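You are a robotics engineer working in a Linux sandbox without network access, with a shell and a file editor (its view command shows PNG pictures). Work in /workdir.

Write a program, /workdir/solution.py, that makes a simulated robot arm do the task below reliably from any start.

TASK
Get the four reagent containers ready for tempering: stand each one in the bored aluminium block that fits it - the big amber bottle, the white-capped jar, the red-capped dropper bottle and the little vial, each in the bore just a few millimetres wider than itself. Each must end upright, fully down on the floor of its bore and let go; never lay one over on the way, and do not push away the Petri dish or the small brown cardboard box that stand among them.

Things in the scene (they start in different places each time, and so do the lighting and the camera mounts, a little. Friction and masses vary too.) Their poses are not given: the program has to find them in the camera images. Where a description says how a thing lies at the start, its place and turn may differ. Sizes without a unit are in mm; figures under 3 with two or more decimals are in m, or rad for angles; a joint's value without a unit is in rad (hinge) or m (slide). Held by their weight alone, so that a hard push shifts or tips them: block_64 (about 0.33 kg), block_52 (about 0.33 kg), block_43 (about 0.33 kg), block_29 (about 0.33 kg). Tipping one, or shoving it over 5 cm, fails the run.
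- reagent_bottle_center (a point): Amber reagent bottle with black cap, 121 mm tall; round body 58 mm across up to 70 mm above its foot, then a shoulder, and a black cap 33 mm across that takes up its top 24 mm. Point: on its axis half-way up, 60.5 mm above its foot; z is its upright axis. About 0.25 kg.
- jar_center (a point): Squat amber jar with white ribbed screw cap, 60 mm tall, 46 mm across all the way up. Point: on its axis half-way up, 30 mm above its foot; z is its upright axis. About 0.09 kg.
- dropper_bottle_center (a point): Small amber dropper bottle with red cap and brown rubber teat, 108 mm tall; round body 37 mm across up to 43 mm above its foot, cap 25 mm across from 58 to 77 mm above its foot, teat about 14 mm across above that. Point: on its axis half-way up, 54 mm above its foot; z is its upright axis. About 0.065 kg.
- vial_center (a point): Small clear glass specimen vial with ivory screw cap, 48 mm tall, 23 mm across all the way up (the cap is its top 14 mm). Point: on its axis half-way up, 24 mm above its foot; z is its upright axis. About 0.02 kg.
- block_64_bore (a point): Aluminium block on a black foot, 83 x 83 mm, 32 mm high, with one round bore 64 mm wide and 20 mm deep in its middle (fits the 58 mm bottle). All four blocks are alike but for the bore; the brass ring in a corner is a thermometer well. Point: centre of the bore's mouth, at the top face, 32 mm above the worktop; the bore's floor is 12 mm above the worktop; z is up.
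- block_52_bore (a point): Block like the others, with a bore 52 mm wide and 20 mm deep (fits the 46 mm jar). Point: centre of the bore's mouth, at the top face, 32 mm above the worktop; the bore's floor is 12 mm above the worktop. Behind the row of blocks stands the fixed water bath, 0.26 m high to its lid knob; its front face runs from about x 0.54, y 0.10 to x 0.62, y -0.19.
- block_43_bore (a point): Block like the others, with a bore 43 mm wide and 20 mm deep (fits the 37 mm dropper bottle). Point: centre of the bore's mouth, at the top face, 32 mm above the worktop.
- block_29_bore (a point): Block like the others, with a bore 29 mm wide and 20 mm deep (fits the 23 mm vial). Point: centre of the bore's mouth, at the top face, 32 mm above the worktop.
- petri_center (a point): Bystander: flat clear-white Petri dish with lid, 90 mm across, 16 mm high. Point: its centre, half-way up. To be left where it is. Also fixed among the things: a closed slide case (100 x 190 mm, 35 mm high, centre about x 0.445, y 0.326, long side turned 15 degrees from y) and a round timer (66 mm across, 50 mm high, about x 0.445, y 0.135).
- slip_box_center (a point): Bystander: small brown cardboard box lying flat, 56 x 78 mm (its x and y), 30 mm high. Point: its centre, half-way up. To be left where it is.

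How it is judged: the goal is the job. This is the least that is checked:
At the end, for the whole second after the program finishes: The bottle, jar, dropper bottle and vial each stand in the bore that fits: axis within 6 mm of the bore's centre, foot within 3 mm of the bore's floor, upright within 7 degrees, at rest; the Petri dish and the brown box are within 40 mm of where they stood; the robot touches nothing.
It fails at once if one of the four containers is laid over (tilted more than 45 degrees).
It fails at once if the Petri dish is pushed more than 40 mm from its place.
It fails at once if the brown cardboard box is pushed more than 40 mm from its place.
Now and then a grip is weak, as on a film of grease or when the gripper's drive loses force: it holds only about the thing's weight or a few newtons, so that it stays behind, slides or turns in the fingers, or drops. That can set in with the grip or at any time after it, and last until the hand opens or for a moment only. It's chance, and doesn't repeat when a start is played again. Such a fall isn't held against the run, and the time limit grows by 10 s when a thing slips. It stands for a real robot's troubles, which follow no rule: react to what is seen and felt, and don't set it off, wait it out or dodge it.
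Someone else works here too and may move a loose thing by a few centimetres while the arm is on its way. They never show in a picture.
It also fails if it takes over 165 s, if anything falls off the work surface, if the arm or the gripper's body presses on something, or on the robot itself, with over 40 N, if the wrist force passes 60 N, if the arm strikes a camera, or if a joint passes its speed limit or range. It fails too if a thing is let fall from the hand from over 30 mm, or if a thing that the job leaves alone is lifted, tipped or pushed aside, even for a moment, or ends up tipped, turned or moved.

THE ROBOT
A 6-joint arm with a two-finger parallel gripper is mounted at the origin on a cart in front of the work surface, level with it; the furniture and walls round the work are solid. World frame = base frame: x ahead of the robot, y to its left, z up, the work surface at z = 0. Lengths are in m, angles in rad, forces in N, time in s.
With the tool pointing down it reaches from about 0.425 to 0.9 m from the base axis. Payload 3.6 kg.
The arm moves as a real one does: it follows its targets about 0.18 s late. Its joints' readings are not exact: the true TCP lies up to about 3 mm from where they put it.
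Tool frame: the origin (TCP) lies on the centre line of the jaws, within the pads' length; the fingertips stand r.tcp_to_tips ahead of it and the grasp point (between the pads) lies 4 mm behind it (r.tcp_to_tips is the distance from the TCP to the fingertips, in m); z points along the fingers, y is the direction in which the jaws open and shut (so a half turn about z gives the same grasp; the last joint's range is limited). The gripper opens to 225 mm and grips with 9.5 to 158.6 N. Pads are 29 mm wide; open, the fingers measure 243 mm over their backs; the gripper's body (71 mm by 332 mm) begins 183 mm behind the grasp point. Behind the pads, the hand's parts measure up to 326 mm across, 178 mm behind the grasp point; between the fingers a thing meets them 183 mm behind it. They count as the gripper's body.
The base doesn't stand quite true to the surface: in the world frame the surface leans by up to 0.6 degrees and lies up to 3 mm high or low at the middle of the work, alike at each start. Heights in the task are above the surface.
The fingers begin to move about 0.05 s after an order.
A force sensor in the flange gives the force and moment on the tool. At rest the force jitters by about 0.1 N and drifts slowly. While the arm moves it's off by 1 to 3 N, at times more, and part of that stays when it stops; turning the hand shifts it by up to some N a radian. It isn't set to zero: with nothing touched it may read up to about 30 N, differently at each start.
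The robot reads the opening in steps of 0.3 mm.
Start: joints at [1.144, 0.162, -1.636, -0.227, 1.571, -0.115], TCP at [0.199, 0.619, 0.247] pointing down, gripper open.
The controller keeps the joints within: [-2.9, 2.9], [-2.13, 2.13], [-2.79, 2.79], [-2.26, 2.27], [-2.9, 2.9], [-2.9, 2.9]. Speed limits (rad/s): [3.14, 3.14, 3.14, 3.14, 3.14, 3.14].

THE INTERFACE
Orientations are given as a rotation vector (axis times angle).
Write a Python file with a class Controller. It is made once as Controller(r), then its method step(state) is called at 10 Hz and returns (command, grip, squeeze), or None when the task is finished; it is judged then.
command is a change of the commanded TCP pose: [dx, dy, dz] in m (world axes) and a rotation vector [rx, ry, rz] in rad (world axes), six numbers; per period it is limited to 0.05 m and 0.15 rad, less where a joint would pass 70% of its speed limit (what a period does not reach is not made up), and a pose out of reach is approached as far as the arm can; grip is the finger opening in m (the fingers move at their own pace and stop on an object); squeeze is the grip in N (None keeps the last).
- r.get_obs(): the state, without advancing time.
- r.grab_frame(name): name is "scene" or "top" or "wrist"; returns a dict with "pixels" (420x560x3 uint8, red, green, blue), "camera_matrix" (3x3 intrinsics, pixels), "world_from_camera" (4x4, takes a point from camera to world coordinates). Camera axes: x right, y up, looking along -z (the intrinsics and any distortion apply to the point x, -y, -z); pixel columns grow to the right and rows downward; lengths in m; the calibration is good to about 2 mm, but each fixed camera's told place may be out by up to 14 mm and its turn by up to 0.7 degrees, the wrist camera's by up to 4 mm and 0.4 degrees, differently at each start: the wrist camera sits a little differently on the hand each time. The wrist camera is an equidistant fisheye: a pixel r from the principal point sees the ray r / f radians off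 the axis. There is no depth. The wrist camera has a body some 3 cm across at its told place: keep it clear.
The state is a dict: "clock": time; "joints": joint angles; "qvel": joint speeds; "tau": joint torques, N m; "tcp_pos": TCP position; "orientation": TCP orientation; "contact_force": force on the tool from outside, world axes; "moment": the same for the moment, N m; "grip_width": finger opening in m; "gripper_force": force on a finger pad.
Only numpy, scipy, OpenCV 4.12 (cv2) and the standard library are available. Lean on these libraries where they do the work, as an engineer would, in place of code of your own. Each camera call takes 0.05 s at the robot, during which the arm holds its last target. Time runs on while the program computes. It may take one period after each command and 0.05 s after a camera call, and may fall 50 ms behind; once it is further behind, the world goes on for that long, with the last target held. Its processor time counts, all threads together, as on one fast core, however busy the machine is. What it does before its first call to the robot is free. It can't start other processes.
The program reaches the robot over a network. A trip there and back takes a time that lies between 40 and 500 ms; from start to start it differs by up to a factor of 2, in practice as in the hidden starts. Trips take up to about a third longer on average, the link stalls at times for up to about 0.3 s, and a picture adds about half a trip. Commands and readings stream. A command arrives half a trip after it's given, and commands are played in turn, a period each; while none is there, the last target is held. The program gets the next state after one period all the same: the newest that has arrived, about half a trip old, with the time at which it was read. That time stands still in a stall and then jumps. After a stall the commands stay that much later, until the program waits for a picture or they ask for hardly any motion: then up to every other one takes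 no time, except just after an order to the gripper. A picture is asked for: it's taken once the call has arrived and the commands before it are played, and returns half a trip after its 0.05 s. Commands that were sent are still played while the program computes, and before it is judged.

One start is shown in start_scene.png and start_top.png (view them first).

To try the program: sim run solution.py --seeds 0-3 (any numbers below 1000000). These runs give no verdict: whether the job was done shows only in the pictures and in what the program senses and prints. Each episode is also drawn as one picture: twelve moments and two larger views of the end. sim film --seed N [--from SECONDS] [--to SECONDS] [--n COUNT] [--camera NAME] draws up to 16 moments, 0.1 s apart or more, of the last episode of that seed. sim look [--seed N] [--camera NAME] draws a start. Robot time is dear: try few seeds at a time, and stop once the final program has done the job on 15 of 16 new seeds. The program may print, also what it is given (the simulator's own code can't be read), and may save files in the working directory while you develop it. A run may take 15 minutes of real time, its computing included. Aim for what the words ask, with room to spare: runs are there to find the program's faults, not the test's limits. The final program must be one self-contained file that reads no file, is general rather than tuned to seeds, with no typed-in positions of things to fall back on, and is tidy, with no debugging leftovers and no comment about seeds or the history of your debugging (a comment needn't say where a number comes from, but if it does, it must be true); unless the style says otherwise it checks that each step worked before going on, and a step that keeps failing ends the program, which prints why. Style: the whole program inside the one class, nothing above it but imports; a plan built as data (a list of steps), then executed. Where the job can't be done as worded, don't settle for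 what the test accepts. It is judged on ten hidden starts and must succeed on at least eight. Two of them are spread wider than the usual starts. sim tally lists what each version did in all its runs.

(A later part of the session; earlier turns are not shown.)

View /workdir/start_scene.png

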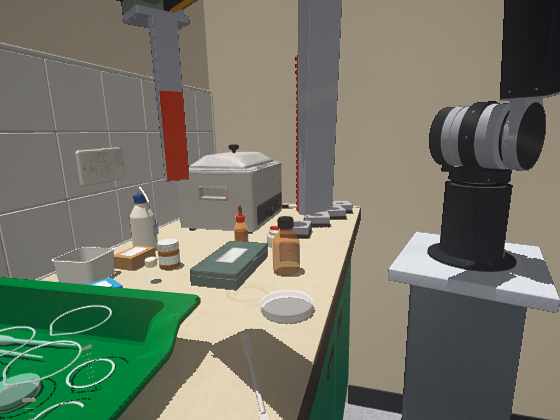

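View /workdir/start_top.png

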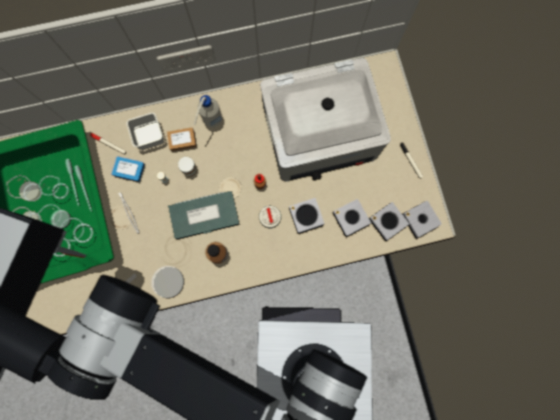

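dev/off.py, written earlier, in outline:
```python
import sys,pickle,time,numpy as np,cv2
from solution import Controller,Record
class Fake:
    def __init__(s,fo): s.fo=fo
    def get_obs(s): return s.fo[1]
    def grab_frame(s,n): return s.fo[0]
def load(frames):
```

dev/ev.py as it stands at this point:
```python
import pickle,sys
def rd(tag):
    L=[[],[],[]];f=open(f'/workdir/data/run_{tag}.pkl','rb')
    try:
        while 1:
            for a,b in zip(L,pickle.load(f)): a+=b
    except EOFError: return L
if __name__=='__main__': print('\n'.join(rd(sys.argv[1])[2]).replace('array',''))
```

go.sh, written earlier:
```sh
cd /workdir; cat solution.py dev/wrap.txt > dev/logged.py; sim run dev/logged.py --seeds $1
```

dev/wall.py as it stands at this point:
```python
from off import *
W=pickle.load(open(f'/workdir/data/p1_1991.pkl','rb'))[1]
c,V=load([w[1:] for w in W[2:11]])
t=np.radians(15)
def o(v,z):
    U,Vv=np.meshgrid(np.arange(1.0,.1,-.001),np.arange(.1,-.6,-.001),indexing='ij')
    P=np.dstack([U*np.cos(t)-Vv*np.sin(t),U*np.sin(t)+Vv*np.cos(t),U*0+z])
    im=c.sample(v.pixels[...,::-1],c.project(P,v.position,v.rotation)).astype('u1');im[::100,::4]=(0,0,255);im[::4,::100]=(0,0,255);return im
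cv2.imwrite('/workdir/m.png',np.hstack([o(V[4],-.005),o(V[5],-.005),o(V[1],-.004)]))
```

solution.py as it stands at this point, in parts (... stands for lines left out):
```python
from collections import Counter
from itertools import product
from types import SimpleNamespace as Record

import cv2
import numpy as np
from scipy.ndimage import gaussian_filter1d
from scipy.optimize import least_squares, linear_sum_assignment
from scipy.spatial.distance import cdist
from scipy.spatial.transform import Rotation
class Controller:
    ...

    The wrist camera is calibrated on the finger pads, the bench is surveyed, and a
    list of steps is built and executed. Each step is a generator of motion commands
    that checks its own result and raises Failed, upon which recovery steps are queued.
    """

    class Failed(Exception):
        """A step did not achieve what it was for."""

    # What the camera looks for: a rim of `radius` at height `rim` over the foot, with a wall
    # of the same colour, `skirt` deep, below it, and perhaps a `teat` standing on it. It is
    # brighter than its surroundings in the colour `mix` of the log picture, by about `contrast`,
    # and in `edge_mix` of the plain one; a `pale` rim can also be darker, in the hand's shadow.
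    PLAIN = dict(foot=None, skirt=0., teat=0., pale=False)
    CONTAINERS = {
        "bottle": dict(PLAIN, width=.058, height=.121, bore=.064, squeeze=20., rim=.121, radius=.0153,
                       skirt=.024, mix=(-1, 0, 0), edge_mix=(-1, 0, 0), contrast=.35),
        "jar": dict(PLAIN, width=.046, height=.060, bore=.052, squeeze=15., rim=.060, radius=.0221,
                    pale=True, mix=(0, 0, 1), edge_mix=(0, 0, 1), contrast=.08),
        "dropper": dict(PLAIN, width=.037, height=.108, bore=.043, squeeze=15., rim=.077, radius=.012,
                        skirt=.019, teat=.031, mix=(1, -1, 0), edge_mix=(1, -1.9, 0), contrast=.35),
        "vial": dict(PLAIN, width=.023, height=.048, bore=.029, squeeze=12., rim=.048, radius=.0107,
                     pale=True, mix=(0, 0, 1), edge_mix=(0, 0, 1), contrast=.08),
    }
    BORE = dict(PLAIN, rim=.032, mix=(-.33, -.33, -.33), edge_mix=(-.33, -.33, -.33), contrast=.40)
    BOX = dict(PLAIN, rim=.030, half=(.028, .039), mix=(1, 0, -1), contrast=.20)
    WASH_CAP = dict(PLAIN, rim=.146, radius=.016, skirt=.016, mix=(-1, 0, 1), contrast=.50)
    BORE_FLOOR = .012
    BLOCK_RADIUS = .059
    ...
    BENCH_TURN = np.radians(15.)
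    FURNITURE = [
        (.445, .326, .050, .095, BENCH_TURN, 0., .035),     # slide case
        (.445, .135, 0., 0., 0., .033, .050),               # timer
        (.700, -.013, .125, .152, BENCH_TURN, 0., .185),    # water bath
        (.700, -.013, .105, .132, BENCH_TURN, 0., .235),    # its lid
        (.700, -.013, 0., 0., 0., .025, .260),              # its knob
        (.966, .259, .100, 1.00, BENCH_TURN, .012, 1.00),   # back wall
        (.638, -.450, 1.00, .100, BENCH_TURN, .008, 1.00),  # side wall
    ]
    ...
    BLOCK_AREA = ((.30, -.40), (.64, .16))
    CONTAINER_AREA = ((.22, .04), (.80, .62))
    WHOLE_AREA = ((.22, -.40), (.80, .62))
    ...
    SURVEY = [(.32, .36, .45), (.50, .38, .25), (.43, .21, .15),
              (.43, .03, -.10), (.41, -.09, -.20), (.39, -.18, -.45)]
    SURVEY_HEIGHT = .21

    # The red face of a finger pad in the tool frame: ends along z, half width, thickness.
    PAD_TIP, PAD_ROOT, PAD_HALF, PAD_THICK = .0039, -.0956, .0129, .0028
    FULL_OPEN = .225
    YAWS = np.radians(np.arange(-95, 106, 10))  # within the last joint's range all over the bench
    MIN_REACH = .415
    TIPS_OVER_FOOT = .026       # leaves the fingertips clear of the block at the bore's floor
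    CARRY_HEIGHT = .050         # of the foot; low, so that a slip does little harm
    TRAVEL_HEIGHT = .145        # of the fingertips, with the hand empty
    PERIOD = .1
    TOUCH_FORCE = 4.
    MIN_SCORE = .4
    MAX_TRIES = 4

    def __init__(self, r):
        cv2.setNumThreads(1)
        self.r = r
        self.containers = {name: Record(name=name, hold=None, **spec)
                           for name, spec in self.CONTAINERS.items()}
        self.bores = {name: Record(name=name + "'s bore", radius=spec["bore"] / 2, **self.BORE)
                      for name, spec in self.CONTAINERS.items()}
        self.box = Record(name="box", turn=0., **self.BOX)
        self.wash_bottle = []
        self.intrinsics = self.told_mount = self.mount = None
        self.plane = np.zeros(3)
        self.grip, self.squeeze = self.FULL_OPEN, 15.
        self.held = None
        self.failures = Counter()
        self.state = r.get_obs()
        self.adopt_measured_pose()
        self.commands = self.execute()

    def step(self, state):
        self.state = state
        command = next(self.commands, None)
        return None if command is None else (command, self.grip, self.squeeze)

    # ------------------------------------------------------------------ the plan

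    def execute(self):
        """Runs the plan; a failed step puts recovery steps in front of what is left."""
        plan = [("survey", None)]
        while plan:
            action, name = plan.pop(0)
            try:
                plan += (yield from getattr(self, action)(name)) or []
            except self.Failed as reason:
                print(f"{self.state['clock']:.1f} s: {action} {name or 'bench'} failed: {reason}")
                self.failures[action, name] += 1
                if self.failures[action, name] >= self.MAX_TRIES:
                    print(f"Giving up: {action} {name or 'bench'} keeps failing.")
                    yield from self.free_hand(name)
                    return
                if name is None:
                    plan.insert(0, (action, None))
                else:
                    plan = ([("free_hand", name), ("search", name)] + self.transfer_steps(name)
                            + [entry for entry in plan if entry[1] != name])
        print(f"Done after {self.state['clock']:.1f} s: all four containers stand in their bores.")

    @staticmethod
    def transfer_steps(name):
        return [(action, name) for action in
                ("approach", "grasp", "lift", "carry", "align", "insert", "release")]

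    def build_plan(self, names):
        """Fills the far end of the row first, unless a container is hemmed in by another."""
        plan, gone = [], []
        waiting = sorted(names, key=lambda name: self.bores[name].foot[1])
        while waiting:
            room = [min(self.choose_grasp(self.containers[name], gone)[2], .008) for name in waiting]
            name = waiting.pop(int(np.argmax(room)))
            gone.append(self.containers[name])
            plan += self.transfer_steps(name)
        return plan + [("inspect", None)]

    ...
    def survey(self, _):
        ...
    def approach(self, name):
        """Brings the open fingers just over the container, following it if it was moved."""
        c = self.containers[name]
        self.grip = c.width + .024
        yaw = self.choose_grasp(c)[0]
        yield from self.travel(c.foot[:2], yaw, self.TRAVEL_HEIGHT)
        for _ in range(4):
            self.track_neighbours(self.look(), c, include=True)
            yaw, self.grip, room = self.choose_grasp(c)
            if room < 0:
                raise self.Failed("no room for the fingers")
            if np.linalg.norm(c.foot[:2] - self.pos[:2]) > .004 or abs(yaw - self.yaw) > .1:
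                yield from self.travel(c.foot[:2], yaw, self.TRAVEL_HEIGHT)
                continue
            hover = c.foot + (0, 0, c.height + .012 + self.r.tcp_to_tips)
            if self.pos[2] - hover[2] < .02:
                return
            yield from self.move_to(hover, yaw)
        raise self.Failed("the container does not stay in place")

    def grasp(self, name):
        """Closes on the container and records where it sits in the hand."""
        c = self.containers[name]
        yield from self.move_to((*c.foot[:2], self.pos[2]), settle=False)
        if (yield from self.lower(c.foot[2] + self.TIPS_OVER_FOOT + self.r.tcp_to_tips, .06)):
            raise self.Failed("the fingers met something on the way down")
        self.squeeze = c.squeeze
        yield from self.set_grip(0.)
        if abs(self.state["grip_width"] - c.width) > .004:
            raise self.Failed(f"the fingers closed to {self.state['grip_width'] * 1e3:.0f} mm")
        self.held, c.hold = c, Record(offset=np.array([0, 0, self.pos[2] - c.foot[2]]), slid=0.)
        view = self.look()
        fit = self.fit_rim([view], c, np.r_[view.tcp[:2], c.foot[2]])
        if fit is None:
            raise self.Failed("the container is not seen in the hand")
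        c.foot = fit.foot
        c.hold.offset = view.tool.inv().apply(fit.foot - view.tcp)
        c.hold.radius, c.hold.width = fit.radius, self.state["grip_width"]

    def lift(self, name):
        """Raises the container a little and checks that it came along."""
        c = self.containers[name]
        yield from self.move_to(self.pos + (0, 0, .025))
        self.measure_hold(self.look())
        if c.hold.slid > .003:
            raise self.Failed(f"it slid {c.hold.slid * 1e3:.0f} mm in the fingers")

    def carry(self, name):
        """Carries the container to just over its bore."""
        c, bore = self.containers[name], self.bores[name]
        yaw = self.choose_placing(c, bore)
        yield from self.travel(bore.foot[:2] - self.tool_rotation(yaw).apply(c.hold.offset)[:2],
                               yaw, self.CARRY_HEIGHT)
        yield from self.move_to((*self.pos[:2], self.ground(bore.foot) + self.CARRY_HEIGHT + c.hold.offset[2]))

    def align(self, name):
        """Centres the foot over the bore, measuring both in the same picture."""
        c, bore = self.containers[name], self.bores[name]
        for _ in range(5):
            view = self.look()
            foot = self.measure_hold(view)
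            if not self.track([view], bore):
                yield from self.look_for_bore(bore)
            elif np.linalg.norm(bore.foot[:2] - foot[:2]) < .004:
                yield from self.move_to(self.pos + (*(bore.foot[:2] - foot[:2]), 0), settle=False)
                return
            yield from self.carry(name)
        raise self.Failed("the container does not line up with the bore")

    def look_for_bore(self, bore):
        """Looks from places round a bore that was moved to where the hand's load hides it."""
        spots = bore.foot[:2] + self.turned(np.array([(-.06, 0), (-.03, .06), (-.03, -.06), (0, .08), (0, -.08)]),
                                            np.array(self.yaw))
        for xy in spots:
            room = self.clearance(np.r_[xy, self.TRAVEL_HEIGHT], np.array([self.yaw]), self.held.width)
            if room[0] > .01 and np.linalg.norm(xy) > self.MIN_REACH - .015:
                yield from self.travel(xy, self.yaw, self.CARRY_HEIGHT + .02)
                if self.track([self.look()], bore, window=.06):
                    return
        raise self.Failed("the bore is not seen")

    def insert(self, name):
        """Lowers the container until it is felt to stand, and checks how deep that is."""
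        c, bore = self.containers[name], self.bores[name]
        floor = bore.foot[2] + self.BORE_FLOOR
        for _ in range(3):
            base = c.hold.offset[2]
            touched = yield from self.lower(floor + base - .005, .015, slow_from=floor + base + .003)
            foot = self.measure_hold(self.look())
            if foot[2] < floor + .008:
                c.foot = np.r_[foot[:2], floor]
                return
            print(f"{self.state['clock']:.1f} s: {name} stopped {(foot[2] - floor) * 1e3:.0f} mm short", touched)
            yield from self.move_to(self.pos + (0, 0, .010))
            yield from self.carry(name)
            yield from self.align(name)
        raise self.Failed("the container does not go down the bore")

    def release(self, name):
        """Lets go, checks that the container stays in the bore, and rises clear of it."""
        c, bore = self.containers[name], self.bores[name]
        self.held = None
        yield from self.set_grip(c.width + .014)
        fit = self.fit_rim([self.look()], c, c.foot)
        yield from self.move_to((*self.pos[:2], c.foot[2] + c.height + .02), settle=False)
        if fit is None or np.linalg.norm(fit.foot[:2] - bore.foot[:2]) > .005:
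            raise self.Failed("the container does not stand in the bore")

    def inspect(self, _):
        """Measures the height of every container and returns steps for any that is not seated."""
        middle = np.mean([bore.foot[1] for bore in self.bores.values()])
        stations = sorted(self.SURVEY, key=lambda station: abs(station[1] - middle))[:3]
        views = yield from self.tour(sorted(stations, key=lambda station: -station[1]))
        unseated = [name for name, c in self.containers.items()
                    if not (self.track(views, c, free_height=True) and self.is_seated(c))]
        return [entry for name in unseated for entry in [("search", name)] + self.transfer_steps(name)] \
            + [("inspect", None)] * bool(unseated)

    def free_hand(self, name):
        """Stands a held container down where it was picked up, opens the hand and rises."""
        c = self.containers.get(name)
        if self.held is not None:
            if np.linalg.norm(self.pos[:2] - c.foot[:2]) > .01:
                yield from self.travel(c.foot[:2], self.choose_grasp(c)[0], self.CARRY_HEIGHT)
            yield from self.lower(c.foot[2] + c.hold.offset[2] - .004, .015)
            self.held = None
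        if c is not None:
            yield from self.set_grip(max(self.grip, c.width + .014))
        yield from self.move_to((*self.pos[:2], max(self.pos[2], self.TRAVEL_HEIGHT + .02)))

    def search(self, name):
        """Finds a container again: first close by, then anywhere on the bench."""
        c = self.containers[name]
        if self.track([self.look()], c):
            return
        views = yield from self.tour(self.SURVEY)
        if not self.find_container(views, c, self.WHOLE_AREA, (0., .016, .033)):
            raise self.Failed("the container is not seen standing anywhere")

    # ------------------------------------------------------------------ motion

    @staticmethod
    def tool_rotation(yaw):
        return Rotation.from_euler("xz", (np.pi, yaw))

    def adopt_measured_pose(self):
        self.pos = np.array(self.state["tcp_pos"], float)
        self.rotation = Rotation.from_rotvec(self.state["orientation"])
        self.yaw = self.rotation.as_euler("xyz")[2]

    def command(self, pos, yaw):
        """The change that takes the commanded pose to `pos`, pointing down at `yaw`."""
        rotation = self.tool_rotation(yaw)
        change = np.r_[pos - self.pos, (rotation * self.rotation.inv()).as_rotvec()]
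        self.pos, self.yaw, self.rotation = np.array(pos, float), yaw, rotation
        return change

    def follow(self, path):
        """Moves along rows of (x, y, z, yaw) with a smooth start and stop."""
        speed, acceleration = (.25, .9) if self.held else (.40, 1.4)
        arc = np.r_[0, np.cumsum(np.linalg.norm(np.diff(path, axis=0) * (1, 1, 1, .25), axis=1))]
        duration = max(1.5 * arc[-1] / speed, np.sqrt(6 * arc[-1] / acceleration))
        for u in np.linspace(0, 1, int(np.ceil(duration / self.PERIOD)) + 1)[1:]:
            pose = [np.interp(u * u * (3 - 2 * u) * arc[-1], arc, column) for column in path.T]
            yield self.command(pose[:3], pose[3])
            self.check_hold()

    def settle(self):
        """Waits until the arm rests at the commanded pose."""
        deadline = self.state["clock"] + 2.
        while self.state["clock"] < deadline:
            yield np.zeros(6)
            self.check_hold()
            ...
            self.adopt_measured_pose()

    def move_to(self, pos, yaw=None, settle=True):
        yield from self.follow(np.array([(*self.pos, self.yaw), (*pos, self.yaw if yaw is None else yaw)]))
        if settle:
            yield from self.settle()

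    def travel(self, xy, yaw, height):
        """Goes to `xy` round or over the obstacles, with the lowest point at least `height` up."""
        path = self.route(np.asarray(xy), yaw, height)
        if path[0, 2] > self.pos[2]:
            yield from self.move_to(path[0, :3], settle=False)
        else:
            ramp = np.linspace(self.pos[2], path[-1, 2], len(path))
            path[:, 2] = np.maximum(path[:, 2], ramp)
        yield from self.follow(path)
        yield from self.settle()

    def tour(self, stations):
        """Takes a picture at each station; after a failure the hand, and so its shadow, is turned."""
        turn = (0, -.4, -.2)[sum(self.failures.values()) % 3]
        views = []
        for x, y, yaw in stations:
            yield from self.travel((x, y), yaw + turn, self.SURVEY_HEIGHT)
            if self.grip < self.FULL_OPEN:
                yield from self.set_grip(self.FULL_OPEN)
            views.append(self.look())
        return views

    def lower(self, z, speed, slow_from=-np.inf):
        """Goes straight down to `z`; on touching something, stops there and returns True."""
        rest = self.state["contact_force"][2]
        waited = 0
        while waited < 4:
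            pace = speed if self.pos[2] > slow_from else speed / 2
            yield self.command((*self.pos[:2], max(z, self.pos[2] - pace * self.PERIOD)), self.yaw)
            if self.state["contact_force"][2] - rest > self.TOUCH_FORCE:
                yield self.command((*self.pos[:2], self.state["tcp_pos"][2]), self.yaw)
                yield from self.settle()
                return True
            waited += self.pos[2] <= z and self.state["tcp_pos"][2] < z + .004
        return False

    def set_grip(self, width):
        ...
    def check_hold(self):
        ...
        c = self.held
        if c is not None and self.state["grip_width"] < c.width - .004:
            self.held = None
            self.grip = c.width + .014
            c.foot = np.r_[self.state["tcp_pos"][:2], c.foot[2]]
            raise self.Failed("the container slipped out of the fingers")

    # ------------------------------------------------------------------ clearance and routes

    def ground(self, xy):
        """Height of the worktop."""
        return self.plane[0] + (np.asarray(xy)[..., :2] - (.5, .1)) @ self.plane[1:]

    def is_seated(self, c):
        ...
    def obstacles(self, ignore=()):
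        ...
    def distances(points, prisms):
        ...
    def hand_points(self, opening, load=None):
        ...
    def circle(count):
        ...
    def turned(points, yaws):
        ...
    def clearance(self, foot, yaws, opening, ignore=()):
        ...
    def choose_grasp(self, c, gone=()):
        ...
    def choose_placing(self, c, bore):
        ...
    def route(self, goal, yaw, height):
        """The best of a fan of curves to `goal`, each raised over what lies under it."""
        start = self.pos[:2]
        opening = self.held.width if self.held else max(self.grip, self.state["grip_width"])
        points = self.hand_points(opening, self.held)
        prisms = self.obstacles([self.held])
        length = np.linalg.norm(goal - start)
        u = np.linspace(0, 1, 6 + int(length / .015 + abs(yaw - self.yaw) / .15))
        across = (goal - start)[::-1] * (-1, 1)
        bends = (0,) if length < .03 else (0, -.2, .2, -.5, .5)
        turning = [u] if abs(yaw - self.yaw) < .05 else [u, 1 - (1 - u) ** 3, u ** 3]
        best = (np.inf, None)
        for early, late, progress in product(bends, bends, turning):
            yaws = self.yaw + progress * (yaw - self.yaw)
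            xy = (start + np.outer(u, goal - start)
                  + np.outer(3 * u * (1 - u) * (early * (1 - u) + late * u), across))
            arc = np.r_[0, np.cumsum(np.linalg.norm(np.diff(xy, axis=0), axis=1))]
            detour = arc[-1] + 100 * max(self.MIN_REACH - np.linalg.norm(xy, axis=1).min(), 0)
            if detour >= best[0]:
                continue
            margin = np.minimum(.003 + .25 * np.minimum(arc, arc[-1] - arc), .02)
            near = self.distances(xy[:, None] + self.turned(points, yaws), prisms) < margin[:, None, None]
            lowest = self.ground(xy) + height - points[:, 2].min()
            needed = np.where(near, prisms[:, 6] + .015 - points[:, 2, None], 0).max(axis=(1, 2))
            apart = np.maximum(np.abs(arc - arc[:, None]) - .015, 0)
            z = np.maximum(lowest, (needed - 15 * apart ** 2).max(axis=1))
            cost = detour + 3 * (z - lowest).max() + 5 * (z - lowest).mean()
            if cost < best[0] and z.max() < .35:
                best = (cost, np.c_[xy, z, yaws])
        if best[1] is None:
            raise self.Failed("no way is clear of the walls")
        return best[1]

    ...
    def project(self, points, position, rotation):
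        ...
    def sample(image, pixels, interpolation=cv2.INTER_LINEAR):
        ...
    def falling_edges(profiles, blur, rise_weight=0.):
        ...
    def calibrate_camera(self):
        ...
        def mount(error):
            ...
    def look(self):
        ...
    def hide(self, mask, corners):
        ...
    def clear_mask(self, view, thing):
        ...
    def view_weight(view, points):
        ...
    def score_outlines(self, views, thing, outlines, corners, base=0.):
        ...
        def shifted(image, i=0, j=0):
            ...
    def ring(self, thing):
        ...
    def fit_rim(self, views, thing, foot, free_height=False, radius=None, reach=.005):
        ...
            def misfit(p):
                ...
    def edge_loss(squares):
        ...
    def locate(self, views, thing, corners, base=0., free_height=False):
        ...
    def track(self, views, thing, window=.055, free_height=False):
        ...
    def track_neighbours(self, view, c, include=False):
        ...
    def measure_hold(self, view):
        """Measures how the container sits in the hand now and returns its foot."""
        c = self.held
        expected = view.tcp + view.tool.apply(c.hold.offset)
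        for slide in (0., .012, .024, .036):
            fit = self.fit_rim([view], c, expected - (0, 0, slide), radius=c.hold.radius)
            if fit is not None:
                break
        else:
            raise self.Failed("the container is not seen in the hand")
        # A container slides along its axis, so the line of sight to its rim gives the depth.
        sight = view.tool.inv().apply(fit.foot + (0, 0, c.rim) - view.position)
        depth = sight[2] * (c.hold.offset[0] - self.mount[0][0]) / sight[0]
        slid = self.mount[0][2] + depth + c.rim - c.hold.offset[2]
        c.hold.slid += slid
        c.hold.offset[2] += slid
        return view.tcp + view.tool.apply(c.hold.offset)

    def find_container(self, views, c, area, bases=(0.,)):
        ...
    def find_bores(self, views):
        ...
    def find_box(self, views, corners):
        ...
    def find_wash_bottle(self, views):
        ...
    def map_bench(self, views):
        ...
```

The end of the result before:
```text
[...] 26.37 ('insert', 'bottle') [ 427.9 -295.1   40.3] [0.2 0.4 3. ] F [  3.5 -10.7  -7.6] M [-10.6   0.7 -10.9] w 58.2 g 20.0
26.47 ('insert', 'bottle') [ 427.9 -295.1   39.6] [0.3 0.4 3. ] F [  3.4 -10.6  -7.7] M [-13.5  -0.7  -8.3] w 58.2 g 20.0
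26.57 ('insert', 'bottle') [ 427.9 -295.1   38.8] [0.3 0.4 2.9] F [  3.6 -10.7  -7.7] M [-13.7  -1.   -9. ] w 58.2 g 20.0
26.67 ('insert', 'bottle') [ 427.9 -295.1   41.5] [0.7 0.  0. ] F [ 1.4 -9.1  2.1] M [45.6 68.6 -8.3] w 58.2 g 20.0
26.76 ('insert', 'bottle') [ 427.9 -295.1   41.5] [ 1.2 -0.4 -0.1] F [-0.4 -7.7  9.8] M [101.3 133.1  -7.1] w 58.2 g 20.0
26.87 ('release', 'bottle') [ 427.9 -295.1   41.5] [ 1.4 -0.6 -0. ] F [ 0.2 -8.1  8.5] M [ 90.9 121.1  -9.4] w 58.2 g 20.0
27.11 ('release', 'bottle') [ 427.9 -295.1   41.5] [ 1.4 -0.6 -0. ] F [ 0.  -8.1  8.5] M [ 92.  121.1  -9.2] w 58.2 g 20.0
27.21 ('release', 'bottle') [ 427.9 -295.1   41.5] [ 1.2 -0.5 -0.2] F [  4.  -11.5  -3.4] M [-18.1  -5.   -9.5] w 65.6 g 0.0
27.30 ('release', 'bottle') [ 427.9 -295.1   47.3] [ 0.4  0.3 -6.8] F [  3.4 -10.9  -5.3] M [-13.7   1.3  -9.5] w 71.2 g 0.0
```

```bash
cd /workdir; python3 - <<'E'
exec(open('dev/ed.py').read())
rep('''        """A step did not achieve what it was for."""
''','''        """A step did not achieve what it was for."""

    class Slipped(Failed):
        """The fingers closed further while they held a container."""
''')
cut("    def execute(","    def build_plan",'''    def execute(self):
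        """Runs the plan. A step may return steps to do next; a failed one is followed by a recovery."""
        closing = [("look_over", None)] + [("confirm", name) for name in self.containers]
        plan = [("survey", None)] + closing
        while plan:
            action, name = plan.pop(0)
            try:
                plan = ((yield from getattr(self, action)(name)) or []) + plan
            except self.Failed as reason:
                print(f"{self.state['clock']:.1f} s: {action} ({name or 'bench'}) failed: {reason}")
                self.failures[action, name] += 1
                if self.failures[action, name] >= self.MAX_TRIES:
                    print(f"Giving up: {action} ({name or 'bench'}) keeps failing.")
                    if self.held:
                        with suppress(self.Failed):
                            yield from self.put_back(name)
                    return
                if name is None:
                    plan.insert(0, (action, None))
                    continue
                recovery = "regain" if isinstance(reason, self.Slipped) else "put_back" if self.held else "search"
                others = [entry for entry in plan if entry[1] != name and entry not in closing]
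                plan = [(recovery, name)] + others + closing
        print(f"Done after {self.state['clock']:.1f} s: all four containers stand in their bores.")

    def transfer_steps(self, name, first="approach"):
        return [(action, name) for action in self.TRANSFER[self.TRANSFER.index(first):]]

''')
rep("from collections import Counter\n","from collections import Counter\nfrom contextlib import suppress\n")
rep('        return plan + [("inspect", None)]','        return plan')
rep("    # What the camera looks for",'''    TRANSFER = ("approach", "grasp", "lift", "carry", "align", "insert", "release")

    # What the camera looks for''')
cut("    CARRY_HEIGHT =","    TRAVEL_HEIGHT",'''    ALIGN_HEIGHT = .052         # of the foot over the worktop, while lining up with the bore
    RELEASE_GAP = .009          # between each finger and a container that is let go
''')
rep("MAX_TRIES = 4","MAX_TRIES = 5\n    FIRM_SQUEEZE = 60.")
rep("c.width + .014)\n        if room.max","c.width + 2 * self.RELEASE_GAP)\n        if room.max")
rep('''        self.held, c.hold = c, Record(offset=np.array([0, 0, self.pos[2] - c.foot[2]]), slid=0.)
''','''        self.held = c
        c.hold = Record(offset=np.array([0, 0, self.pos[2] - c.foot[2]]), slid=0.,
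                        width=self.state["grip_width"], radius=c.radius)
''')
rep('''        c.hold.radius, c.hold.width = fit.radius, self.state["grip_width"]''','''        c.hold.radius = fit.radius''')
rep('''        yield from self.move_to(self.pos + (0, 0, .025))
        self.measure_hold(self.look())
''','''        yield from self.move_to(self.pos + (0, 0, .015))
        self.measure_hold(self.look())
        if self.state["gripper_force"] < c.squeeze / 2:
            raise self.Failed("the grip is weak")
''')
rep('''                               yaw, self.CARRY_HEIGHT)
        yield from self.move_to((*self.pos[:2], self.ground(bore.foot) + self.CARRY_HEIGHT + c.hold.offset[2]))
''','''                               yaw, self.carry_height(c), settle=False)
        yield from self.move_to((*self.pos[:2], bore.foot[2] + self.ALIGN_HEIGHT + c.hold.offset[2]))
''')
rep("self.CARRY_HEIGHT + .02)","self.carry_height(self.held))")
rep('''            elif np.linalg.norm(bore.foot[:2] - foot[:2]) < .004:
                yield from self.move_to(self.pos + (*(bore.foot[:2] - foot[:2]), 0), settle=False)
                return
''','''            elif np.linalg.norm(bore.foot[:2] - foot[:2]) < .004:
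                xy = view.tcp[:2] + bore.foot[:2] - foot[:2]
                yield from self.move_to((*xy, max(self.pos[2], bore.foot[2] + .045 + c.hold.offset[2])), settle=False)
                return
''')
cut("    def insert(","    # ------------------------------------------------------------------ motion",'''    def insert(self, name):
        """Lowers the container until it is felt to stand, and checks how deep that is."""
        c, bore = self.containers[name], self.bores[name]
        for attempt in range(2):
            if attempt:
                yield from self.align(name)
            floor = bore.foot[2] + self.BORE_FLOOR
            seated = floor + c.hold.offset[2]
            yield from self.lower(seated - .004, .015, slow_from=seated + .003, narrow_from=seated + .024)
            foot = self.measure_hold(self.look())
            if foot[2] < floor + .006:
                c.foot = np.r_[foot[:2], floor]
                return
            yield from self.move_to((*self.pos[:2], bore.foot[2] + self.ALIGN_HEIGHT + c.hold.offset[2]))
        raise self.Failed("the container does not go down the bore")

    def release(self, name):
        """Lets go, checks that the container stays in the bore, and rises clear of it."""
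        c, bore = self.containers[name], self.bores[name]
        yield from self.open_hand(c)
        fit = self.fit_rim([self.look()], c, c.foot)
        yield from self.rise()
        if fit is None or np.linalg.norm(fit.foot[:2] - bore.foot[:2]) > .006:
            raise self.Failed("the container does not stand in the bore")

    def look_over(self, _):
        """Takes fresh pictures of the row of blocks."""
        self.last_views = yield from self.tour(self.stations_near(np.mean([b.foot for b in self.bores.values()], axis=0)))

    def confirm(self, name):
        """Checks, by its triangulated height, that a container stands on the floor of its bore."""
        yield from ()
        c = self.containers[name]
        if not (self.track(self.last_views, c, free_height=True) and self.is_seated(c)):
            raise self.Failed("the container is not seated")

    # ------------------------------------------------------------------ recovery steps

    def regain(self, name):
        """After a slip: goes on if the container still hangs in the fingers, else lets go of it."""
        c = self.containers[name]
        c.hold.width = 0.
        yield from self.settle()
        yield from self.set_grip(0.)
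        at_start = np.linalg.norm(self.pos[:2] - c.foot[:2]) < .01
        if self.state["grip_width"] > .008:
            with suppress(self.Failed):
                foot = self.measure_hold(self.look())
                if not at_start and foot[2] > self.ground(foot) + .006:
                    c.hold.width = self.state["grip_width"]
                    return self.transfer_steps(name, "carry")
            yield from self.lower(self.ground(self.pos) + c.hold.offset[2] - .004, .02)
        yield from self.open_hand(c)
        if at_start:
            return self.transfer_steps(name)
        c.foot = np.r_[self.pos[:2], self.ground(self.pos)]
        return [("search", name)]

    def put_back(self, name):
        """Stands the held container down where it was picked up, to grip it afresh."""
        c = self.containers[name]
        standing = c.foot[2] + c.hold.offset[2]
        if np.linalg.norm(self.pos[:2] - c.foot[:2]) > .01:
            yield from self.travel(c.foot[:2], self.choose_grasp(c)[0], self.carry_height(c))
            yield from self.move_to((*self.pos[:2], standing + .02))
        yield from self.lower(min(self.pos[2], standing - .003), .02, slow_from=standing + .003)
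        yield from self.open_hand(c)
        yield from self.rise()
        return self.transfer_steps(name)

    def search(self, name):
        """Finds a container again, on whatever it stands: first close by, then anywhere."""
        c, bases = self.containers[name], (0., .014, .033)
        yield from self.open_hand(c)
        yield from self.rise()
        views = yield from self.tour(self.stations_near(c.foot))
        if not self.find_container(views, c, (c.foot[:2] - .12, c.foot[:2] + .12), bases):
            views += yield from self.tour(self.SURVEY)
            if not self.find_container(views, c, self.WHOLE_AREA, bases):
                raise self.Failed("the container is not seen standing anywhere")
        if abs(c.foot[2] - self.ground(c.foot)) < .006:
            c.foot[2] = self.ground(c.foot)
        if self.is_seated(c) and np.linalg.norm(c.foot[:2] - self.bores[name].foot[:2]) < .008:
            return []
        return self.transfer_steps(name)

''')
rep("def travel(self, xy, yaw, height):","def travel(self, xy, yaw, height, settle=True):")
rep('''        yield from self.follow(path)
        yield from self.settle()
''','''        yield from self.follow(path)
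        if settle:
            yield from self.settle()

    def rise(self):
        yield from self.move_to((*self.pos[:2], max(self.pos[2], self.TRAVEL_HEIGHT + .01)), settle=False)

    def carry_height(self, c):
        """Foot height in transit: low, yet so that a container that drops falls clear of the fingers."""
        return max(.06, c.height - self.TIPS_OVER_FOOT + .008)

    def stations_near(self, place):
        """The three survey stations nearest to a place, in their order along the bench."""
        nearest = sorted(self.SURVEY, key=lambda station: np.linalg.norm(station[:2] - place[:2]))[:3]
        return [station for station in self.SURVEY if station in nearest]
''')
cut("    def lower(","    # ------------------------------------------------------------------ clearance",'''    def lower(self, z, speed, slow_from=-np.inf, narrow_from=-np.inf):
        """Goes straight down to `z`; on touching something, stops there unloaded and returns True.

        The arm strays sideways for a moment when it sets off, so it passes `narrow_from`
        only once it is back on the line.
        """
        rest = self.state["contact_force"][2]
        arrived = waited = 0
        while arrived < 4:
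            astray = np.linalg.norm(self.state["tcp_pos"][:2] - self.pos[:2]) > .0012
            lowest = z
            if astray and self.pos[2] >= narrow_from > z and waited < 40:
                lowest, waited = narrow_from, waited + 1
            pace = speed if self.pos[2] > slow_from else speed / 2
            yield self.command((*self.pos[:2], max(lowest, self.pos[2] - pace * self.PERIOD)), self.yaw)
            if self.state["contact_force"][2] - rest > self.TOUCH_FORCE:
                yield self.command((*self.pos[:2], self.state["tcp_pos"][2] + .0007), self.yaw)
                yield from self.settle()
                return True
            self.check_hold()
            arrived += (self.pos[2] <= z) * (1 if self.state["tcp_pos"][2] < z + .004 else .2)
        return False

    def set_grip(self, width):
        """Orders an opening and waits until the fingers reach it or press on something."""
        self.grip = width
        deadline = self.state["clock"] + 2.5
        while self.state["clock"] < deadline:
            before = self.state
            yield np.zeros(6)
            now = self.state["grip_width"]
            steady = self.state["clock"] > before["clock"] and abs(now - before["grip_width"]) < .001
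            if abs(now - width) < .001 or (steady and width < now and self.state["gripper_force"] > .5):
                return

    def open_hand(self, c):
        self.held, self.squeeze = None, c.squeeze
        yield from self.set_grip(max(self.grip, c.width + 2 * self.RELEASE_GAP))

    def check_hold(self):
        """Squeezes harder if the grip weakens; raises Slipped if the fingers have closed further."""
        c = self.held
        if c is None:
            return
        if self.state["gripper_force"] < c.squeeze / 2:
            self.squeeze = self.FIRM_SQUEEZE
        if self.state["grip_width"] < c.hold.width - .004:
            raise self.Slipped("the container slipped in the fingers")

''')
rep("prisms[:, 6] + .015 - points","prisms[:, 6] + .025 - points")
cut("        expected = view.tcp + view.tool.apply(c.hold.offset)","        # A container slides",'''        expected = view.tcp + view.tool.apply(c.hold.offset)
        fits = []
        for slide in np.arange(0, c.height - c.hold.offset[2] + .01, .008):
            fit = self.fit_rim([view], c, expected - (0, 0, slide), radius=c.hold.radius)
            if fit is not None and np.linalg.norm(fit.foot[:2] - expected[:2]) < .005:
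                fits.append(fit)
                if fit.support > .8:
                    break
        if not fits:
            raise self.Failed("the container is not seen in the hand")
        fit = max(fits, key=lambda fit: fit.support)
''')
rep("        self.wash_bottle = []\n","        self.wash_bottle, self.last_views = [], []\n")
rep("self.grip, self.squeeze = self.FULL_OPEN, 15.","self.grip, self.squeeze = self.FULL_OPEN, 15.")
rep("        self.grip = c.width + .024\n        yaw = self.choose_grasp(c)[0]\n","        yaw, self.grip, _ = self.choose_grasp(c)\n")
rep("        if at_start:\n            return self.transfer_steps(name)","        yield from self.rise()\n        if at_start:\n            return self.transfer_steps(name)")
save()
w=open('dev/wrap.txt').read().replace('"inspect","free_hand","search"','"look_over","confirm","regain","put_back","search"')
open('dev/wrap.txt','w').write(w)
E
cat > dev/drop.py <<'E'
from off import *
from ev import rd
log,F,ev=rd('1991')
c,V=load([f[:2] for f in F]);d=c.containers['dropper']
for skirt,rim in((.019,.077),(.015,.077),(.012,.077),(.019,.080),(.016,.080)):
  d.skirt,d.rim=skirt,rim
  print(skirt,rim,[(f.foot*1e3,round(f.radius*1e3,2),round(f.support,2)) for f in (c.fit_rim(V[:7],d,np.array([.657,.213,-.003]),True),c.fit_rim(V[41:],d,np.array([.469,-.002,.008]),True))])
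im=[]
for i,n in((9,'bottle'),(24,'vial'),(31,'jar'),(38,'dropper')): im.append(cv2.resize(V[i].pixels[170:330,220:380,::-1].astype('u1'),None,fx=3,fy=3,interpolation=2))
cv2.imwrite('/workdir/m.png',np.hstack(im))
E
python3 dev/drop.py
```

View /workdir/m.png

```text
0.019 0.077 [(array([657.6, 213.7,   1. ]), np.float64(11.82), np.float64(0.81)), (array([469.7,  -2.1,  13. ]), np.float64(12.22), np.float64(0.93))]
0.015 0.077 [(array([657.6, 214.2,  -0.4]), np.float64(12.2), np.float64(0.79)), (array([469.5,  -2.2,   9.8]), np.float64(12.41), np.float64(0.96))]
0.012 0.077 [(array([656.1, 213. ,   3.6]), np.float64(11.67), np.float64(0.67)), (array([469.5,  -2.3,   8.5]), np.float64(12.58), np.float64(0.99))]
0.019 0.08 [(array([657.6, 213.8,  -1.9]), np.float64(11.81), np.float64(0.8)), (array([469.5,  -2. ,   9.1]), np.float64(12.19), np.float64(0.92))]
0.016 0.08 [(array([657.5, 214.2,  -2.5]), np.float64(12.02), np.float64(0.8)), (array([469.5,  -2.2,   7.5]), np.float64(12.36), np.float64(0.96))]
```

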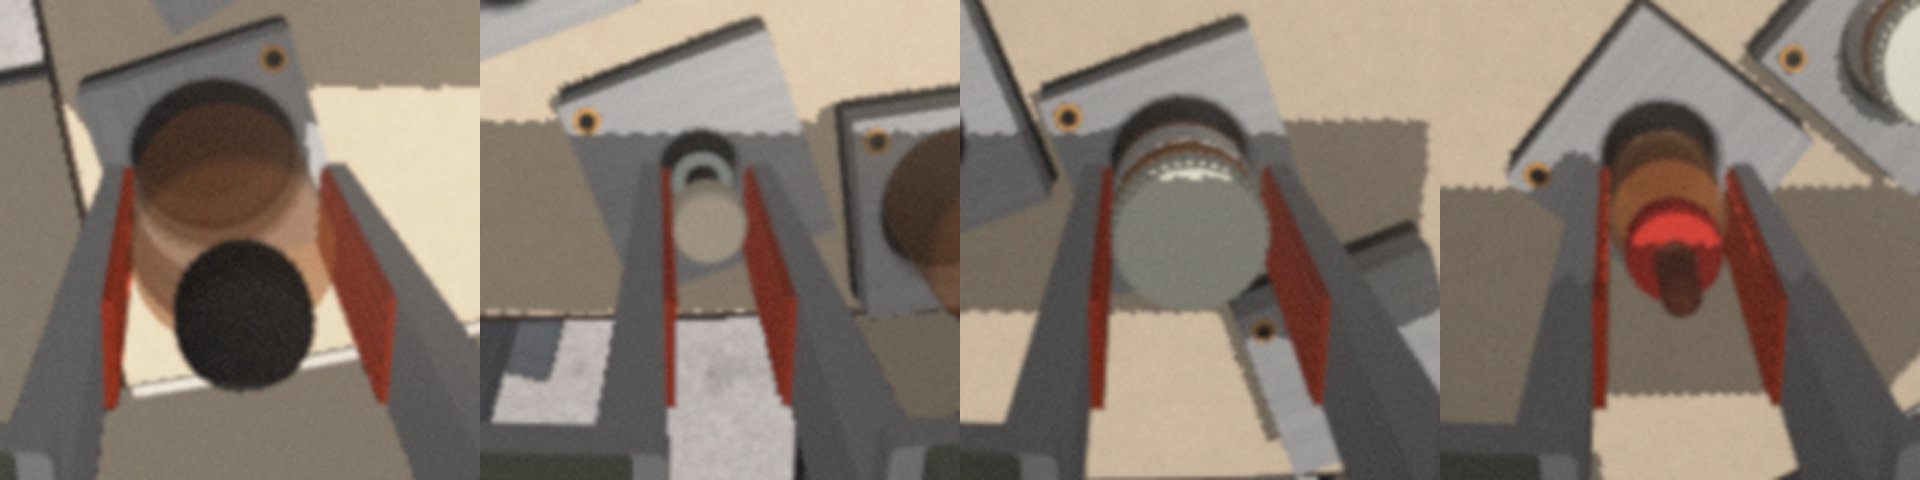

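```bash
cd /workdir; sed -i 's/rim=.077, radius=.012,/rim=.077, radius=.0124,/; s/skirt=.019, teat/skirt=.014, teat/' solution.py; time sh dev/go.sh 2-5
```

```text
seed 2: ran (97.22 s, 1.06 s of it while the program computed)
  peaks (forces smoothed over 0.04 s; joint_speed as a share of its limit): {'wrist_N': 21.93, 'joint_speed': 0.5}; upsets: ['reagent_bottle was moved 19 mm at 14.0 s']
  printed:
    Done after 95.5 s: all four containers stand in their bores.
    tag 511 plane [-3.9  0.9  3.6]
seed 3: stopped at 175.01 s: out of time (175.01 s, 1.74 s of it while the program computed)
  peaks (forces smoothed over 0.04 s; joint_speed as a share of its limit): {'wrist_N': 32.0, 'joint_speed': 0.39}; upsets: ['reagent_bottle was moved 25 mm at 2.9 s']
  printed:
    19.1 s: lift (dropper) failed: the grip is weak
    71.0 s: align (bottle) failed: the container does not line up with the bore
    122.7 s: lift (jar) failed: it slid 12 mm in the fingers
    151.4 s: align (jar) failed: the container does not line up with the bore
seed 4: stopped at 185.01 s: out of time (185.01 s, 0.94 s of it while the program computed)
  peaks (forces smoothed over 0.04 s; joint_speed as a share of its limit): {'wrist_N': 29.72, 'joint_speed': 0.49}
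  printed:
    18.1 s: lift (bottle) failed: it slid 11 mm in the fingers
    97.4 s: align (jar) failed: the container does not line up with the bore
    142.2 s: confirm (dropper) failed: the container is not seated
    166.0 s: insert (dropper) failed: the container does not go down the bore
    179.2 s: grasp (dropper) failed: the fingers met something on the way down
seed 5: ran (91.03 s, 1.36 s of it while the program computed)
  peaks (forces smoothed over 0.04 s; joint_speed as a share of its limit): {'wrist_N': 22.03, 'joint_speed': 0.42}
  printed:
    Done after 89.5 s: all four containers stand in their bores.
    tag 3059 plane [-4.3  1.9  3.5]
seed 2 drawn, picture: /workdir/pics/film_10_2.png
seed 3 drawn, picture: /workdir/pics/film_10_3.png
seed 4 drawn, picture: /workdir/pics/film_10_4.png
seed 5 drawn, picture: /workdir/pics/film_10_5.png
4 run

real	7m57.558s
user	0m0.070s
sys	0m0.028s
```

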